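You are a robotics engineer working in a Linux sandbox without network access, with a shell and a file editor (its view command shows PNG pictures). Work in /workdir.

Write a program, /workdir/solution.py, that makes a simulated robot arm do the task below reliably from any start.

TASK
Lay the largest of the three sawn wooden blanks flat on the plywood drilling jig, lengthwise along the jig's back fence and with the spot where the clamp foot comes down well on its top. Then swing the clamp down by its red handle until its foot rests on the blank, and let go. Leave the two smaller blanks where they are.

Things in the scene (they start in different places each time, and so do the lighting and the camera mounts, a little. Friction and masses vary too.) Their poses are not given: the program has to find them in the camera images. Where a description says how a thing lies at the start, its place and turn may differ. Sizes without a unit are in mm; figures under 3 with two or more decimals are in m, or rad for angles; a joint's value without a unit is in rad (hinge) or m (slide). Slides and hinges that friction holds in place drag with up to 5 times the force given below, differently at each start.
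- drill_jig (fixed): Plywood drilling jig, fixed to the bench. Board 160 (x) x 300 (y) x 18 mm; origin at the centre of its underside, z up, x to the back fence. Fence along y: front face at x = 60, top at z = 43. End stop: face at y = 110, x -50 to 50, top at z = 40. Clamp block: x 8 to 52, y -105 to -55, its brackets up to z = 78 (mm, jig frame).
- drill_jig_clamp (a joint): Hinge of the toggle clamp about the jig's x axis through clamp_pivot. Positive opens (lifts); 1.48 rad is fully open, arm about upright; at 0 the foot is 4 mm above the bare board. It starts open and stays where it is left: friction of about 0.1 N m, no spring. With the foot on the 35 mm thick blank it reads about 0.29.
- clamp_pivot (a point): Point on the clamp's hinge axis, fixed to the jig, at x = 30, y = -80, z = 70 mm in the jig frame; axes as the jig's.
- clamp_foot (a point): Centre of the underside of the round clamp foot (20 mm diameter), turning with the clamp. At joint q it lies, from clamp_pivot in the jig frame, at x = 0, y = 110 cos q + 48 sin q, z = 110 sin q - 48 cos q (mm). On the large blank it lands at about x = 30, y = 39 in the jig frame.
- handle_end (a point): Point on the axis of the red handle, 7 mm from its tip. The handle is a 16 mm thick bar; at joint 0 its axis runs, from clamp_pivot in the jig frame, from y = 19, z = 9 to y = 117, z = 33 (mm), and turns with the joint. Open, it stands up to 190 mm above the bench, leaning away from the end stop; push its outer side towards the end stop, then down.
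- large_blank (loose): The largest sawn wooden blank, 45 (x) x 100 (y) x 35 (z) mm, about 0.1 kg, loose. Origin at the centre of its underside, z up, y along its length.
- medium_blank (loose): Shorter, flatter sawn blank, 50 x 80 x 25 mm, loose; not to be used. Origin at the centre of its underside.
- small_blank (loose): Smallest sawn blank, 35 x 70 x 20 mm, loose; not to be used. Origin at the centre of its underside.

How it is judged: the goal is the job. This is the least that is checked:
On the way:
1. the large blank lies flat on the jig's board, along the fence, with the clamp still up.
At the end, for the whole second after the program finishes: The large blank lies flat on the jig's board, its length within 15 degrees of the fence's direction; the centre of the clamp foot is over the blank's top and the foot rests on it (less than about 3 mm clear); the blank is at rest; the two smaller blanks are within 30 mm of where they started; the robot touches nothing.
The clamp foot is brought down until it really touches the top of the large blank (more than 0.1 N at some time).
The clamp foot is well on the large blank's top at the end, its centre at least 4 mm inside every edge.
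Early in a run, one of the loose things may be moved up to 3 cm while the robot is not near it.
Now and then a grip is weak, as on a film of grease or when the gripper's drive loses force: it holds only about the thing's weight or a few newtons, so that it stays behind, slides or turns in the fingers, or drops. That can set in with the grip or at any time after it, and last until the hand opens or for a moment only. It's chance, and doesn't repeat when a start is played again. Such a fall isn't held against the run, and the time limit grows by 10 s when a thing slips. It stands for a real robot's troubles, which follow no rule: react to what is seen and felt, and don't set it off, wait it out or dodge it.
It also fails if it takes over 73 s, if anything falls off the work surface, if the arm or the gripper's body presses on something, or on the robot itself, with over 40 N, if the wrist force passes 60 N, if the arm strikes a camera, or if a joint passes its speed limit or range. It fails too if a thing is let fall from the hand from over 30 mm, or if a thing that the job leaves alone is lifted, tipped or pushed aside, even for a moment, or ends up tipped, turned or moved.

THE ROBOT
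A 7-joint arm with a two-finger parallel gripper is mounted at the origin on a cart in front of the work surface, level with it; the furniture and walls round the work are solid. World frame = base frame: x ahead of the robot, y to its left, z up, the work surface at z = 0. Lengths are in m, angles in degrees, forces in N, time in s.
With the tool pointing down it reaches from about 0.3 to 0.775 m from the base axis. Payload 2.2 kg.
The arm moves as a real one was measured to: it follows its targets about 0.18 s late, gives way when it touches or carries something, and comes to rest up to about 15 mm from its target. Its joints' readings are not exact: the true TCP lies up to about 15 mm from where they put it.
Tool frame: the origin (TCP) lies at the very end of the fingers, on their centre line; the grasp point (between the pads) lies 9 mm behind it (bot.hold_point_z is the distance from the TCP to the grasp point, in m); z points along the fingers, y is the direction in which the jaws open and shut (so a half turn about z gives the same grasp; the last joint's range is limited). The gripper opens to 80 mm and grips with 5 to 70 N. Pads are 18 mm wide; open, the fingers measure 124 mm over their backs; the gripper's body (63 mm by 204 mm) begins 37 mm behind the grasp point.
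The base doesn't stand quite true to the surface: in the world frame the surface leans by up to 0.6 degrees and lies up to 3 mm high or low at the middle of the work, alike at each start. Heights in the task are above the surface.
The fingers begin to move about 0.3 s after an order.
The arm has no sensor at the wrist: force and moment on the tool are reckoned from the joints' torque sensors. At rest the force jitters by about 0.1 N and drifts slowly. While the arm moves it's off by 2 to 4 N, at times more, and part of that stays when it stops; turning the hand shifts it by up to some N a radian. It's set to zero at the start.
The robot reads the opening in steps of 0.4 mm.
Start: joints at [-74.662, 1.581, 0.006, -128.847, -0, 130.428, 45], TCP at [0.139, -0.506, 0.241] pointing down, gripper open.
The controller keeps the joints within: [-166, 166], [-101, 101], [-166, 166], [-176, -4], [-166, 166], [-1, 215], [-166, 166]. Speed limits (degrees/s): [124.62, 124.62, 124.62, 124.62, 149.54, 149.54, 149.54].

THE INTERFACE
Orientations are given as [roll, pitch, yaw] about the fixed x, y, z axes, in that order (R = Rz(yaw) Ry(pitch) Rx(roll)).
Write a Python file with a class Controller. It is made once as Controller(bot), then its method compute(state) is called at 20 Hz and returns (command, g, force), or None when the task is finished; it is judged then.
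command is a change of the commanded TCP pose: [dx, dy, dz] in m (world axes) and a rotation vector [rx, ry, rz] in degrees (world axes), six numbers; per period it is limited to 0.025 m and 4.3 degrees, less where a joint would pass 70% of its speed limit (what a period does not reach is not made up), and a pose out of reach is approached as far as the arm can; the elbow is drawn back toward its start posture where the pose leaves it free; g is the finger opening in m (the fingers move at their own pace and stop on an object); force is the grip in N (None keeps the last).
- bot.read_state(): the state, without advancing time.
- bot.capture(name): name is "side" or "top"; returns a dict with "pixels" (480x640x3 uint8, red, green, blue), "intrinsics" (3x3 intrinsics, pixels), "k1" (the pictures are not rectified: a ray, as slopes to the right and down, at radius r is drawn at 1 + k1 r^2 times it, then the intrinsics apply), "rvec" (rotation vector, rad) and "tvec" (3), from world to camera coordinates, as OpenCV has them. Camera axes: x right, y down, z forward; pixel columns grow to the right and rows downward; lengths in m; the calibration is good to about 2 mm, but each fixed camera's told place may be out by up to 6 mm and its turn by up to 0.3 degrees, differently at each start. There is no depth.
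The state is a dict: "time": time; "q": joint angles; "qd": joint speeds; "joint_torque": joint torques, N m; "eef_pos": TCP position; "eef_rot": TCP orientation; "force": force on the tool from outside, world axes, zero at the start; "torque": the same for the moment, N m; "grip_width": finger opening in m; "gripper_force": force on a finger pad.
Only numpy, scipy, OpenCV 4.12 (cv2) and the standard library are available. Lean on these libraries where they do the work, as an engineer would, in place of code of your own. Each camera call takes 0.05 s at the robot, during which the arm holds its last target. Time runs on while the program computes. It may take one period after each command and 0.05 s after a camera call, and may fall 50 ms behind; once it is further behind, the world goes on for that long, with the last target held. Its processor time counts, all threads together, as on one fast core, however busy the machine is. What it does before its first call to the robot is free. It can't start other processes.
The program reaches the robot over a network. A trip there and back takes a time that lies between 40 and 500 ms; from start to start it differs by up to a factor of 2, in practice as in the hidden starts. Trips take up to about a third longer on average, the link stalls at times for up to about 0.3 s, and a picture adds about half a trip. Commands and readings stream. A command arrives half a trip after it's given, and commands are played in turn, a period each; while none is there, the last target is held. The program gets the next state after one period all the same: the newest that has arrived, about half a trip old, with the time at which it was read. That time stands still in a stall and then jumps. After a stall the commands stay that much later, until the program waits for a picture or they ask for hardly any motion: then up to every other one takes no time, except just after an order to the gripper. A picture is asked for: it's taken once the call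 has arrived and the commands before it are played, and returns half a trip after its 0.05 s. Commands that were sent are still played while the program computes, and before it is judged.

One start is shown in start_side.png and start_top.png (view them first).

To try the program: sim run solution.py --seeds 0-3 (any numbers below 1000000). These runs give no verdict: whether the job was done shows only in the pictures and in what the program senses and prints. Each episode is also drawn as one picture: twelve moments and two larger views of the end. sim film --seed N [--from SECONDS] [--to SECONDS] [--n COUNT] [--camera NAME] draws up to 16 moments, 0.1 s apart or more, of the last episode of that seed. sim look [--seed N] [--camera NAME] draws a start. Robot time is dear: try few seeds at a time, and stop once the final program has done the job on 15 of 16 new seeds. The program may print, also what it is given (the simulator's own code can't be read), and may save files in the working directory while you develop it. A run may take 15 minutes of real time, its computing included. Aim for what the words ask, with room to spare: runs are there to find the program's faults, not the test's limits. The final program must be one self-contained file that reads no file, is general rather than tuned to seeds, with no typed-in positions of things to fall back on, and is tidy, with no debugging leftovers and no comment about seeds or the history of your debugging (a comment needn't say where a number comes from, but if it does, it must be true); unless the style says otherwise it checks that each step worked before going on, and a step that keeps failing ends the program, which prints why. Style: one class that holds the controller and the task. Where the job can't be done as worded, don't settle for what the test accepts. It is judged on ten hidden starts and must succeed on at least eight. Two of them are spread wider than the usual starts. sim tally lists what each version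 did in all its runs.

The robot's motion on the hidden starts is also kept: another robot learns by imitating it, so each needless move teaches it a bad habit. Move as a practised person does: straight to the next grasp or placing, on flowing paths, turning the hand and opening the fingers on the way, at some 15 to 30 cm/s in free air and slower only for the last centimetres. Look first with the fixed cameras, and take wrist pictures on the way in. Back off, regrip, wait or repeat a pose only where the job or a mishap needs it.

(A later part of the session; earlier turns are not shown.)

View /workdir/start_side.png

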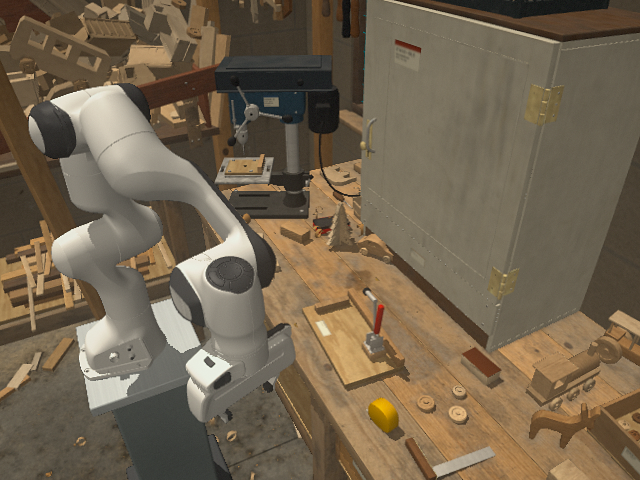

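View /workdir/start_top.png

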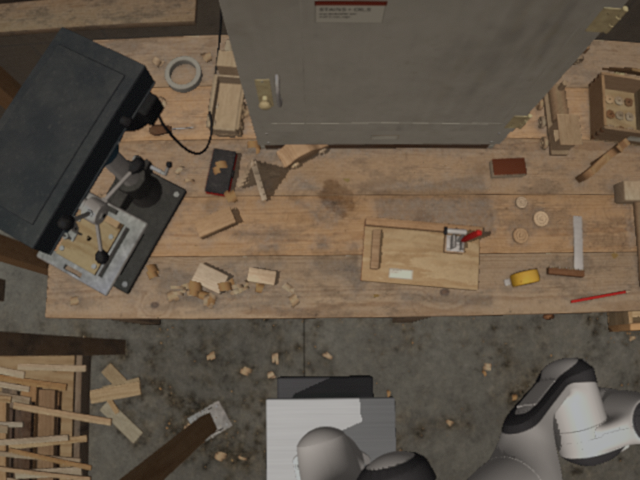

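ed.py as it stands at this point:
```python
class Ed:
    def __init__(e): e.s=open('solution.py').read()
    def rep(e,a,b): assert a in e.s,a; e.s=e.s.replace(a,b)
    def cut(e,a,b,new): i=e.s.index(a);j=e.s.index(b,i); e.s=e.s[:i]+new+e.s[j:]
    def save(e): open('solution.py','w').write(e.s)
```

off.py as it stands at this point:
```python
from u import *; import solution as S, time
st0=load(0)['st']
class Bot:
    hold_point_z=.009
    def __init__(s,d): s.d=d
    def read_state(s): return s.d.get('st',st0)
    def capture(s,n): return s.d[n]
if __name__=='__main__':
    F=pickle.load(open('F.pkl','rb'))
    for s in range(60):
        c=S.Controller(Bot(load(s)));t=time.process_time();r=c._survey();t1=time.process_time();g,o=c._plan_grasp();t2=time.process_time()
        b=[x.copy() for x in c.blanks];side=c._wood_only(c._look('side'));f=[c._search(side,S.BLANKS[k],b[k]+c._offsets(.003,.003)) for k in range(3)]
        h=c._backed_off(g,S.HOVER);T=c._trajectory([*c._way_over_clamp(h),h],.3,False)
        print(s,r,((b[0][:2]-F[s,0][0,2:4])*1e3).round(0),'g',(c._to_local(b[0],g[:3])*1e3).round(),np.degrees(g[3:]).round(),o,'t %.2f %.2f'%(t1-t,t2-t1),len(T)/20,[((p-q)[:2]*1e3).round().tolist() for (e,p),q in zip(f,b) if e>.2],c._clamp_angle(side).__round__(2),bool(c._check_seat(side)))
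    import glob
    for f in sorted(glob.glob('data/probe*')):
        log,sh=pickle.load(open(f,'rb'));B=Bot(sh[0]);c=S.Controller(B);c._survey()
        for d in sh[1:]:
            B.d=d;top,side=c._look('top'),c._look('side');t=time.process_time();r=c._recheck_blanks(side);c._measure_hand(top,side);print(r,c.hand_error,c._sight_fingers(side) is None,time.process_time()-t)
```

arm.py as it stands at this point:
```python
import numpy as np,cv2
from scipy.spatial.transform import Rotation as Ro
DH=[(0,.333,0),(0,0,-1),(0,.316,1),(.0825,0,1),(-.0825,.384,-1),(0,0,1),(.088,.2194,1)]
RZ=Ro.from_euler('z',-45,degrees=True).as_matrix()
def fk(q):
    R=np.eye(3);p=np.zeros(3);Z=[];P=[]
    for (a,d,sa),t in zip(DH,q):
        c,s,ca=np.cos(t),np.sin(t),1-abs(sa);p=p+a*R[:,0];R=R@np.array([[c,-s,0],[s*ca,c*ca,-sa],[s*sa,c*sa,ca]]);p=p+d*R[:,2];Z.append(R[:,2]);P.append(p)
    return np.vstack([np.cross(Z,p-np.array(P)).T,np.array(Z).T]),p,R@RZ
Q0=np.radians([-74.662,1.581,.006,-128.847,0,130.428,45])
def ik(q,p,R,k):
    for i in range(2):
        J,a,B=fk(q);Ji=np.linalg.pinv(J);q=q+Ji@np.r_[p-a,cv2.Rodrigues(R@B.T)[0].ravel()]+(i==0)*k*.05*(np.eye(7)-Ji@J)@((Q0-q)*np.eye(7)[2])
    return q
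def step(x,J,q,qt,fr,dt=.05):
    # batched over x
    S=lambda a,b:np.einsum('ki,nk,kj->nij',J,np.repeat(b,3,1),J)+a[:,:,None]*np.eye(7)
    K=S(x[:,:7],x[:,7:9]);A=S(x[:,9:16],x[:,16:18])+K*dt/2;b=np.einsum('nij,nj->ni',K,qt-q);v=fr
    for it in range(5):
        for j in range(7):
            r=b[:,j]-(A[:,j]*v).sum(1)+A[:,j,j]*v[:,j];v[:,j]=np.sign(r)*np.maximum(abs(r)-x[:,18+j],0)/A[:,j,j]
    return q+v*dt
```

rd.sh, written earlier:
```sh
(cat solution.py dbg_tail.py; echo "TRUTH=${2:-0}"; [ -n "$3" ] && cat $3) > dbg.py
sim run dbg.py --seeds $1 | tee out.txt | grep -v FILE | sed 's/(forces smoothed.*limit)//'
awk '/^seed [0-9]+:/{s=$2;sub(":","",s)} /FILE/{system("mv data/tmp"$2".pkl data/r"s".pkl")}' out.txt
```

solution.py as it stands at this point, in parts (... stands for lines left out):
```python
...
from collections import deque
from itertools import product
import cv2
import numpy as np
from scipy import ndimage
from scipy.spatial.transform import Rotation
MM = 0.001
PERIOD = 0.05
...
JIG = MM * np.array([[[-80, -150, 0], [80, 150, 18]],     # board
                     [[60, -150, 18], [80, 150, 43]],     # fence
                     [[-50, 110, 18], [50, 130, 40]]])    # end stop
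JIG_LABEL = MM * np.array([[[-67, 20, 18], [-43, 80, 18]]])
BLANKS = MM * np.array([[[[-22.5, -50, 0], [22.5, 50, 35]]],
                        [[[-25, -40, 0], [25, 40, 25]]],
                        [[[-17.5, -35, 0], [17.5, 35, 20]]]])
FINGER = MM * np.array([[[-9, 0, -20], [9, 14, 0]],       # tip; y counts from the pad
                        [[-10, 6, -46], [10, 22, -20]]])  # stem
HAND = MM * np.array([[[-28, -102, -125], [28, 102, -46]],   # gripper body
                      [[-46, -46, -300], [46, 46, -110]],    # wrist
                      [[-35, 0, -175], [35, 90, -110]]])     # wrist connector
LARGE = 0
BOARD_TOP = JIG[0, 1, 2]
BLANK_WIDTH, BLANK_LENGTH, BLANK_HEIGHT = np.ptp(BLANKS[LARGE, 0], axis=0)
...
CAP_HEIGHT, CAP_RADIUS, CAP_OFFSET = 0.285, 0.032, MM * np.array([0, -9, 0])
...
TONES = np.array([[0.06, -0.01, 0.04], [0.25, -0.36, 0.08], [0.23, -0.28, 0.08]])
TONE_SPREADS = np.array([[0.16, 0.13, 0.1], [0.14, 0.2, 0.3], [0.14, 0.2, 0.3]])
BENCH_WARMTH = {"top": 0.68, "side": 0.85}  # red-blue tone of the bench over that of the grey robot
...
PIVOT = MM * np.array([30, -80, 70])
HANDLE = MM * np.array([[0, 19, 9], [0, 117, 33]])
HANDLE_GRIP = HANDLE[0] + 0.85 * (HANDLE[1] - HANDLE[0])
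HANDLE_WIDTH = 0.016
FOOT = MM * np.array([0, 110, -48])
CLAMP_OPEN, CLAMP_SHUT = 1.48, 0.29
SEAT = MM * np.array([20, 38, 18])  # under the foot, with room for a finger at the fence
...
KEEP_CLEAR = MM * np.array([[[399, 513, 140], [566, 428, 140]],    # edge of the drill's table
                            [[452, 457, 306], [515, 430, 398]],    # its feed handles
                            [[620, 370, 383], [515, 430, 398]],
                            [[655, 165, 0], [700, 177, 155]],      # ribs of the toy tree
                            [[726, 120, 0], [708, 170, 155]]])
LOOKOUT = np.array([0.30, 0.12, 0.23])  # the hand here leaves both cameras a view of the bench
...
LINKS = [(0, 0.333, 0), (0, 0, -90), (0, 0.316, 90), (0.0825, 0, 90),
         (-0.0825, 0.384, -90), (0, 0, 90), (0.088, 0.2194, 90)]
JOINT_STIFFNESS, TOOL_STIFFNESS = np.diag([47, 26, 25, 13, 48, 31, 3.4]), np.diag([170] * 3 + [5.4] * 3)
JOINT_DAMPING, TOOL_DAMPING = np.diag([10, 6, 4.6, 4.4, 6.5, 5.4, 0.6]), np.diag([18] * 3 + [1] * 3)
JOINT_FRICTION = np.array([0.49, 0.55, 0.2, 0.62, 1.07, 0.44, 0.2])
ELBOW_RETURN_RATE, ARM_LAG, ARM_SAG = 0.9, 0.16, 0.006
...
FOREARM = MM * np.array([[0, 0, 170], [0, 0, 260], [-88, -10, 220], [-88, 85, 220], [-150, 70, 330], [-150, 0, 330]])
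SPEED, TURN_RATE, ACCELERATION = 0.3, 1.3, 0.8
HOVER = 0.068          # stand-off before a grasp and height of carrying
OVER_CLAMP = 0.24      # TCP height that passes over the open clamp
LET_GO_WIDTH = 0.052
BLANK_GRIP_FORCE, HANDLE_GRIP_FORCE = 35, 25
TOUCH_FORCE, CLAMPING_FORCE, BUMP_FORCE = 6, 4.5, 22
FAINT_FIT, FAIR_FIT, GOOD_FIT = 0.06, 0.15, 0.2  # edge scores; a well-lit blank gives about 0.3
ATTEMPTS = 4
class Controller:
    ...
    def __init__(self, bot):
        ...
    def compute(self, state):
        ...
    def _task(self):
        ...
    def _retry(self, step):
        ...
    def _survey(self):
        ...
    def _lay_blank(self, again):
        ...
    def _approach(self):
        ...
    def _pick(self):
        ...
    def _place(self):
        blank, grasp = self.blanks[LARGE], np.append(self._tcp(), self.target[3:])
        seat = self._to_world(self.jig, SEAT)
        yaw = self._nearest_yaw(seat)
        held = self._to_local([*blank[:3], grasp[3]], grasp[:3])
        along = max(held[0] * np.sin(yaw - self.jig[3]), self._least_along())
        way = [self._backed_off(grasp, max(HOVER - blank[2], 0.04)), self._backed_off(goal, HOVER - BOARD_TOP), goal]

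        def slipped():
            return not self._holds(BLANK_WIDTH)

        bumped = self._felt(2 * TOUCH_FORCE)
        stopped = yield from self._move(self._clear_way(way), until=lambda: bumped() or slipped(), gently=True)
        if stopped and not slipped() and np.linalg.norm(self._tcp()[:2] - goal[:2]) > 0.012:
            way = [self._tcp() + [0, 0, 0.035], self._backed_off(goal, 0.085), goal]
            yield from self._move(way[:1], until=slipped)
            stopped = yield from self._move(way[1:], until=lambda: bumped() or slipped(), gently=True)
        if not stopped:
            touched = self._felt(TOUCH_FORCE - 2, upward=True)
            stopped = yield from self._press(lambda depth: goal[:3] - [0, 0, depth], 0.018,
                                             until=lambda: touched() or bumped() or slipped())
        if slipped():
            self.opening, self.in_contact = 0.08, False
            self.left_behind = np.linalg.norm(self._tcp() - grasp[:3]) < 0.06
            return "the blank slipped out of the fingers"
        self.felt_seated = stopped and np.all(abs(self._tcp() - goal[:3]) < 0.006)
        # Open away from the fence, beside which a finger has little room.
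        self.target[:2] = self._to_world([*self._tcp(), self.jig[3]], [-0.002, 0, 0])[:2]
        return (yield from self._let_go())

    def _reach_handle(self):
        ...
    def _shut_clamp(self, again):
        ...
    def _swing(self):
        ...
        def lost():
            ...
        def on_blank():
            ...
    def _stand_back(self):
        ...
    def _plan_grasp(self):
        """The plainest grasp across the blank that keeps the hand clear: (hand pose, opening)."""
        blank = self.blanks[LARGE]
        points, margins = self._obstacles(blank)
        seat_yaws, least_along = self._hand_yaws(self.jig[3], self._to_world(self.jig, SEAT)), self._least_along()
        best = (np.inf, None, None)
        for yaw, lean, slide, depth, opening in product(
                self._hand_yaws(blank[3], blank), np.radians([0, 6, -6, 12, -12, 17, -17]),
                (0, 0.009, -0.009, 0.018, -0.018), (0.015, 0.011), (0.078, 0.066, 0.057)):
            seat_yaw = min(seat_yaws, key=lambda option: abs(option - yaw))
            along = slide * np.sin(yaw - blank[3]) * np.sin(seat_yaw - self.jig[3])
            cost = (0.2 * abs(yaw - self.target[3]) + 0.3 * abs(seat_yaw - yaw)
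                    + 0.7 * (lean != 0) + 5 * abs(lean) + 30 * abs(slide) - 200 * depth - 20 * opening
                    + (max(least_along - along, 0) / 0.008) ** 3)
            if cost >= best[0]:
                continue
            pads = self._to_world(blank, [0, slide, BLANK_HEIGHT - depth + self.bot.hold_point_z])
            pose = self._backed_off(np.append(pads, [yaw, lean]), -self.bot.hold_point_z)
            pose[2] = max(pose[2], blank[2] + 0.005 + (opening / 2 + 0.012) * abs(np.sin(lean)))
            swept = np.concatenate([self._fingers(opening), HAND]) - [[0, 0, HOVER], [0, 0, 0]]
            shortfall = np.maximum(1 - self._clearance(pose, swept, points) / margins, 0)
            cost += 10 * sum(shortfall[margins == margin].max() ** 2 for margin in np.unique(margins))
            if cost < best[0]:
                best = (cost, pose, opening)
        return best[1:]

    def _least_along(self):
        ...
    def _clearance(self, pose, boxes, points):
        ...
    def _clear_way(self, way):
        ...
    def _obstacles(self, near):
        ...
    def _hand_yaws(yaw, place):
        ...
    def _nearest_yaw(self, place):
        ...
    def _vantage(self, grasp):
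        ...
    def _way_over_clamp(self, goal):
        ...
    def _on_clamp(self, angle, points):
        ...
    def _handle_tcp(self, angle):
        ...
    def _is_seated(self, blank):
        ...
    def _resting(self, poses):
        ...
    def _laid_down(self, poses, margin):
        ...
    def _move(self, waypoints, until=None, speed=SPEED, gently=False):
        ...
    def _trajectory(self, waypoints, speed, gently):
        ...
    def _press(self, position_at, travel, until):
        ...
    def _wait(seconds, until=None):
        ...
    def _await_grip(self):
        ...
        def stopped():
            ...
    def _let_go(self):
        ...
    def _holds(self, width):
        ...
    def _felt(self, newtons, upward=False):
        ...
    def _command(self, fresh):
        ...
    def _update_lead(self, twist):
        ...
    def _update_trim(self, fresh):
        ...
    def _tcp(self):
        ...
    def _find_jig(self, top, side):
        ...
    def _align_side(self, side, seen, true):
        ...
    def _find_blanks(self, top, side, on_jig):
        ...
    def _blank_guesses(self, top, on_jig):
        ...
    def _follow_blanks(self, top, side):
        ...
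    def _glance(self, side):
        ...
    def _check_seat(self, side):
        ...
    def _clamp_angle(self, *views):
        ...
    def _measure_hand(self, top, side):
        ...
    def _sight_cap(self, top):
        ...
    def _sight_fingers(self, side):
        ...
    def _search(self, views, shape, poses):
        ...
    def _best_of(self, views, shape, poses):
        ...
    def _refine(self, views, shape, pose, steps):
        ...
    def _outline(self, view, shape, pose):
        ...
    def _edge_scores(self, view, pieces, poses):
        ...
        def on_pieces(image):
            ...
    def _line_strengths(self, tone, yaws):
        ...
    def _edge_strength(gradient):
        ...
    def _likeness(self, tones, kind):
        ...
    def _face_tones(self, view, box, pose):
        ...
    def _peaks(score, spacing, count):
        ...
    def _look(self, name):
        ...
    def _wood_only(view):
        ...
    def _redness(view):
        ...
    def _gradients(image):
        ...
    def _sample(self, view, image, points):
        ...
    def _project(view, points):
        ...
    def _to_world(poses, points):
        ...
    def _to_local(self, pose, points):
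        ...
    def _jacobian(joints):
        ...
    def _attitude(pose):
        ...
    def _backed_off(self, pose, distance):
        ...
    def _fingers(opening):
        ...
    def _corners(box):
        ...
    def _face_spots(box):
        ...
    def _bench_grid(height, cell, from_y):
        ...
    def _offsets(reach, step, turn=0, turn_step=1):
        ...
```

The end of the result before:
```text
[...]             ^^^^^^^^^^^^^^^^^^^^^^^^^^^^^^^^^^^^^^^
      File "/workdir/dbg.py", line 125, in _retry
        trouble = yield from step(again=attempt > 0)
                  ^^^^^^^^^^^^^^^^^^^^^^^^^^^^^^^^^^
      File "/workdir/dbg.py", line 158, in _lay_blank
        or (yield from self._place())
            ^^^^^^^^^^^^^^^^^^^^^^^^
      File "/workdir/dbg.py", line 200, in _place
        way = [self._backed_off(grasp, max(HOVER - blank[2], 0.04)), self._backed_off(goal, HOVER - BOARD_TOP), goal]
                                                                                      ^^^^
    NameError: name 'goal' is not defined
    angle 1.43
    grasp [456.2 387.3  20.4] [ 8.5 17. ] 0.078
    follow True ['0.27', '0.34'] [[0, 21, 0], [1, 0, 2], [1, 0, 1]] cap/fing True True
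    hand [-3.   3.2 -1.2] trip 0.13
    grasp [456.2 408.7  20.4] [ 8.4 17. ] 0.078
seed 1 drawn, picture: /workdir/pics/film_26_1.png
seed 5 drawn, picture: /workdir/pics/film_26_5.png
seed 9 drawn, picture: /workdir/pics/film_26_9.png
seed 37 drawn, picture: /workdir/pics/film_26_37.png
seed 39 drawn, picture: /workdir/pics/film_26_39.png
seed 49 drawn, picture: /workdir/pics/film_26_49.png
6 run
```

```bash
cd /workdir; python3 - <<'E'
from ed import Ed
e=Ed()
e.rep("        way = [self._backed_off(grasp, max","        goal = np.append(self._to_world(self.jig, SEAT + [0, along, held[2]]), [yaw, 0])\n        way = [self._backed_off(grasp, max")
e.rep("cost = (0.2 * abs(yaw","cost = (0.4 * abs(yaw");e.rep("cost += 10 * sum","cost += 14 * sum")
e.save()
E
cat > dry.py <<'E'
from off import *; from arm import *
sh=pickle.load(open('data/r3001.pkl','rb'))[1]
def run(fault):
    class B:
        hold_point_z=.009
        def read_state(s): return s.st
        def capture(s,n): t=s.st['time'];return [c for m,c,_ in sh if m==n][0 if t<1 else -1 if 'shut' in names else 1]
    b=B();b.st=dict(st0);c=S.Controller(b);q=Q0;_,P,R=fk(q);w=.08;names=''
    for i in range(2500):
        g=c.steps;names=''
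        while g is not None: names+=g.gi_code.co_name;g=g.gi_yieldfrom
        r=c.compute(b.st)
        if r is None: break
        P=P+r[0][:3];R=Ro.from_rotvec(r[0][3:],degrees=True).as_matrix()@R;q=ik(q,P,R,1.);t=i*.05
        w=max(w+np.clip(r[1]-w,-.005,.005),0 if fault[0]=='slip' and fault[1]<t<fault[1]+.5 else .015 if 'shut' in names else .045)
        floor=.124 if 'swing' in names else .043 if 'place_press' in names else -1;p=np.maximum(P,[-9,-9,floor]);F=(p-P)*700+[0,0,30*(fault[0]=='bump' and fault[1]<t<fault[1]+.2)]
        b.st=dict(st0,time=t+.05,q=np.degrees(q),eef_pos=p,force=F,grip_width=w,eef_rot=Ro.from_matrix(R).as_euler('xyz',degrees=True))
    print('  ^',fault,round(t,1))
for f in[('none',0),('slip',5.3),('slip',6.3),('bump',2),('bump',4.3),('bump',6),('slip',11.5)]: run(f)
E
OMP_NUM_THREADS=1 python3 dry.py && bash rd.sh 1,49,7 1
```

```text
Done: the large blank is clamped.
  ^ ('none', 0) 12.1
5.4 s: the blank slipped out of the fingers
Done: the large blank is clamped.
  ^ ('slip', 5.3) 15.9
6.4 s: the blank slipped out of the fingers
Done: the large blank is clamped.
  ^ ('slip', 6.3) 17.1
2.1 s: the hand met something on its way to the blank
Done: the large blank is clamped.
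  ^ ('bump', 2) 12.3
4.4 s: a finger landed on something
Done: the large blank is clamped.
  ^ ('bump', 4.3) 15.2
Done: the large blank is clamped.
  ^ ('bump', 6) 13.0
Done: the large blank is clamped.
  ^ ('slip', 11.5) 12.1
seed 1: ran (20.31 s, 0.62 s of it while the program computed)
  peaks : {'wrist_N': 19.13, 'joint_speed': 0.46}
  printed:
    angle 1.35
    grasp [437.9 270.1  20. ] [83.2  0. ] 0.078
    follow True ['0.30', '0.31'] [[22, -10, 2], [1, 0, 0], [0, 0, 0]] cap/fing True True
    hand [-9.4 11.4 -5.3] trip 0.19
    grasp [459.6 260.2  20. ] [84.8  0. ] 0.078
    letgo 9.7 [20.  49.6 38.2] he [-9.4 11.4 -5.3] F [0.3 0.1 6. ] 0.044863
    letgo 14.8 [ 32.4   3.8 117.6] he [-6.6 12.7 -5.3] F [-3.6 -1.4 15.3] 0.01508
    angle 0.30
    end 16.3417
    truth 0.28 [20.  45.3 18. ] 0.8
    truth 0.30 [19.2 43.5 18. ] -0.8
    Done: the large blank is clamped.
seed 49: ran (26.37 s, 2.01 s of it while the program computed)
  peaks : {'wrist_N': 7.41, 'joint_speed': 0.6}
  printed:
    angle 1.43
    grasp [456.2 387.3  20.4] [ 8.5 17. ] 0.078
    follow True ['0.28', '0.36'] [[-1, 21, 1], [1, 0, 2], [1, 0, 1]] cap/fing True True
    hand [-3.4  3.1 -1.1] trip 0.13
    grasp [454.9 408.4  20.4] [ 9.3 17. ] 0.078
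    6.9 s: the fingers did not close on the blank
    letgo 6.9 [ 12.9 616.5  20.1] he [-3.4  3.1 -1.1] F [-1.6  0.5  0. ] 0.078039
    angle 1.45
    grasp [458.6 403.8  20.4] [ 9.7 17. ] 0.078
    12.2 s: the fingers did not close on the blank
    letgo 12.2 [ 16.  610.6  21.1] he [-3.4  3.1 -1.1] F [ 0.  -2.5  4.9] 0.078039
    angle 1.45
    grasp [457.9 403.2  20.4] [11.3 17. ] 0.078
    17.4 s: the fingers did not close on the blank
    letgo 17.4 [ 15.7 609.1  21.2] he [-3.4  3.1 -1.1] F [-2.8 -3.1  6. ] 0.078039
    angle 1.45
    grasp [457.9 403.2  20.4] [11.3 17. ] 0.078
    22.6 s: the fingers did not close on the blank
    end 22.575
    letgo 22.6 [ 15.2 610.3  21.2] he [-3.4  3.1 -1.1] F [-5.8 -2.3  6.4] 0.078039
    truth -0.00 [30.7 28.  18. ] 0.8
    truth 0.12 [12.4 48.3 18. ] -0.8
    Stopped: the fingers did not close on the blank, after 4 attempts.
seed 7: ran (26.67 s, 1.09 s of it while the program computed)
  peaks : {'wrist_N': 14.36, 'joint_speed': 0.37}
  printed:
    angle 1.40
    grasp [628.1 105.6  20.4] [-67.7  17. ] 0.078
    follow True ['0.06', '0.28'] [[-10, -3, -1], [0, 0, 0], [0, -1, -1]] cap/fing True True
    hand [-4.   6.5  0.8] trip 0.19
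    grasp [617.2 101.9  20.2] [-69.2  12. ] 0.078
    letgo 9.3 [19.2 42.3 38.5] he [-4.   6.5  0.8] F [-2.7  4.9  5.6] 0.047502
    11.8 s: the blank is not seen in its place on the jig
    letgo 11.8 [ 29.5 -93.7 164.4] he [-4.   6.5  0.8] F [ 4.  -2.9  2.1] 0.055419
    angle 1.39
    letgo 21.1 [ 32.3   6.2 118. ] he [1.8 6.5 0.8] F [-3.6 -2.5 11.4] 0.01508
    angle 0.27
    end 22.6
    truth 0.26 [19.2 52.7 18. ] 1.5
    truth 0.34 [21.6 56.  18. ] -1.5
    Done: the large blank is clamped.
seed 1 drawn, picture: /workdir/pics/film_29_1.png
seed 7 drawn, picture: /workdir/pics/film_29_7.png
seed 49 drawn, picture: /workdir/pics/film_29_49.png
3 run
```

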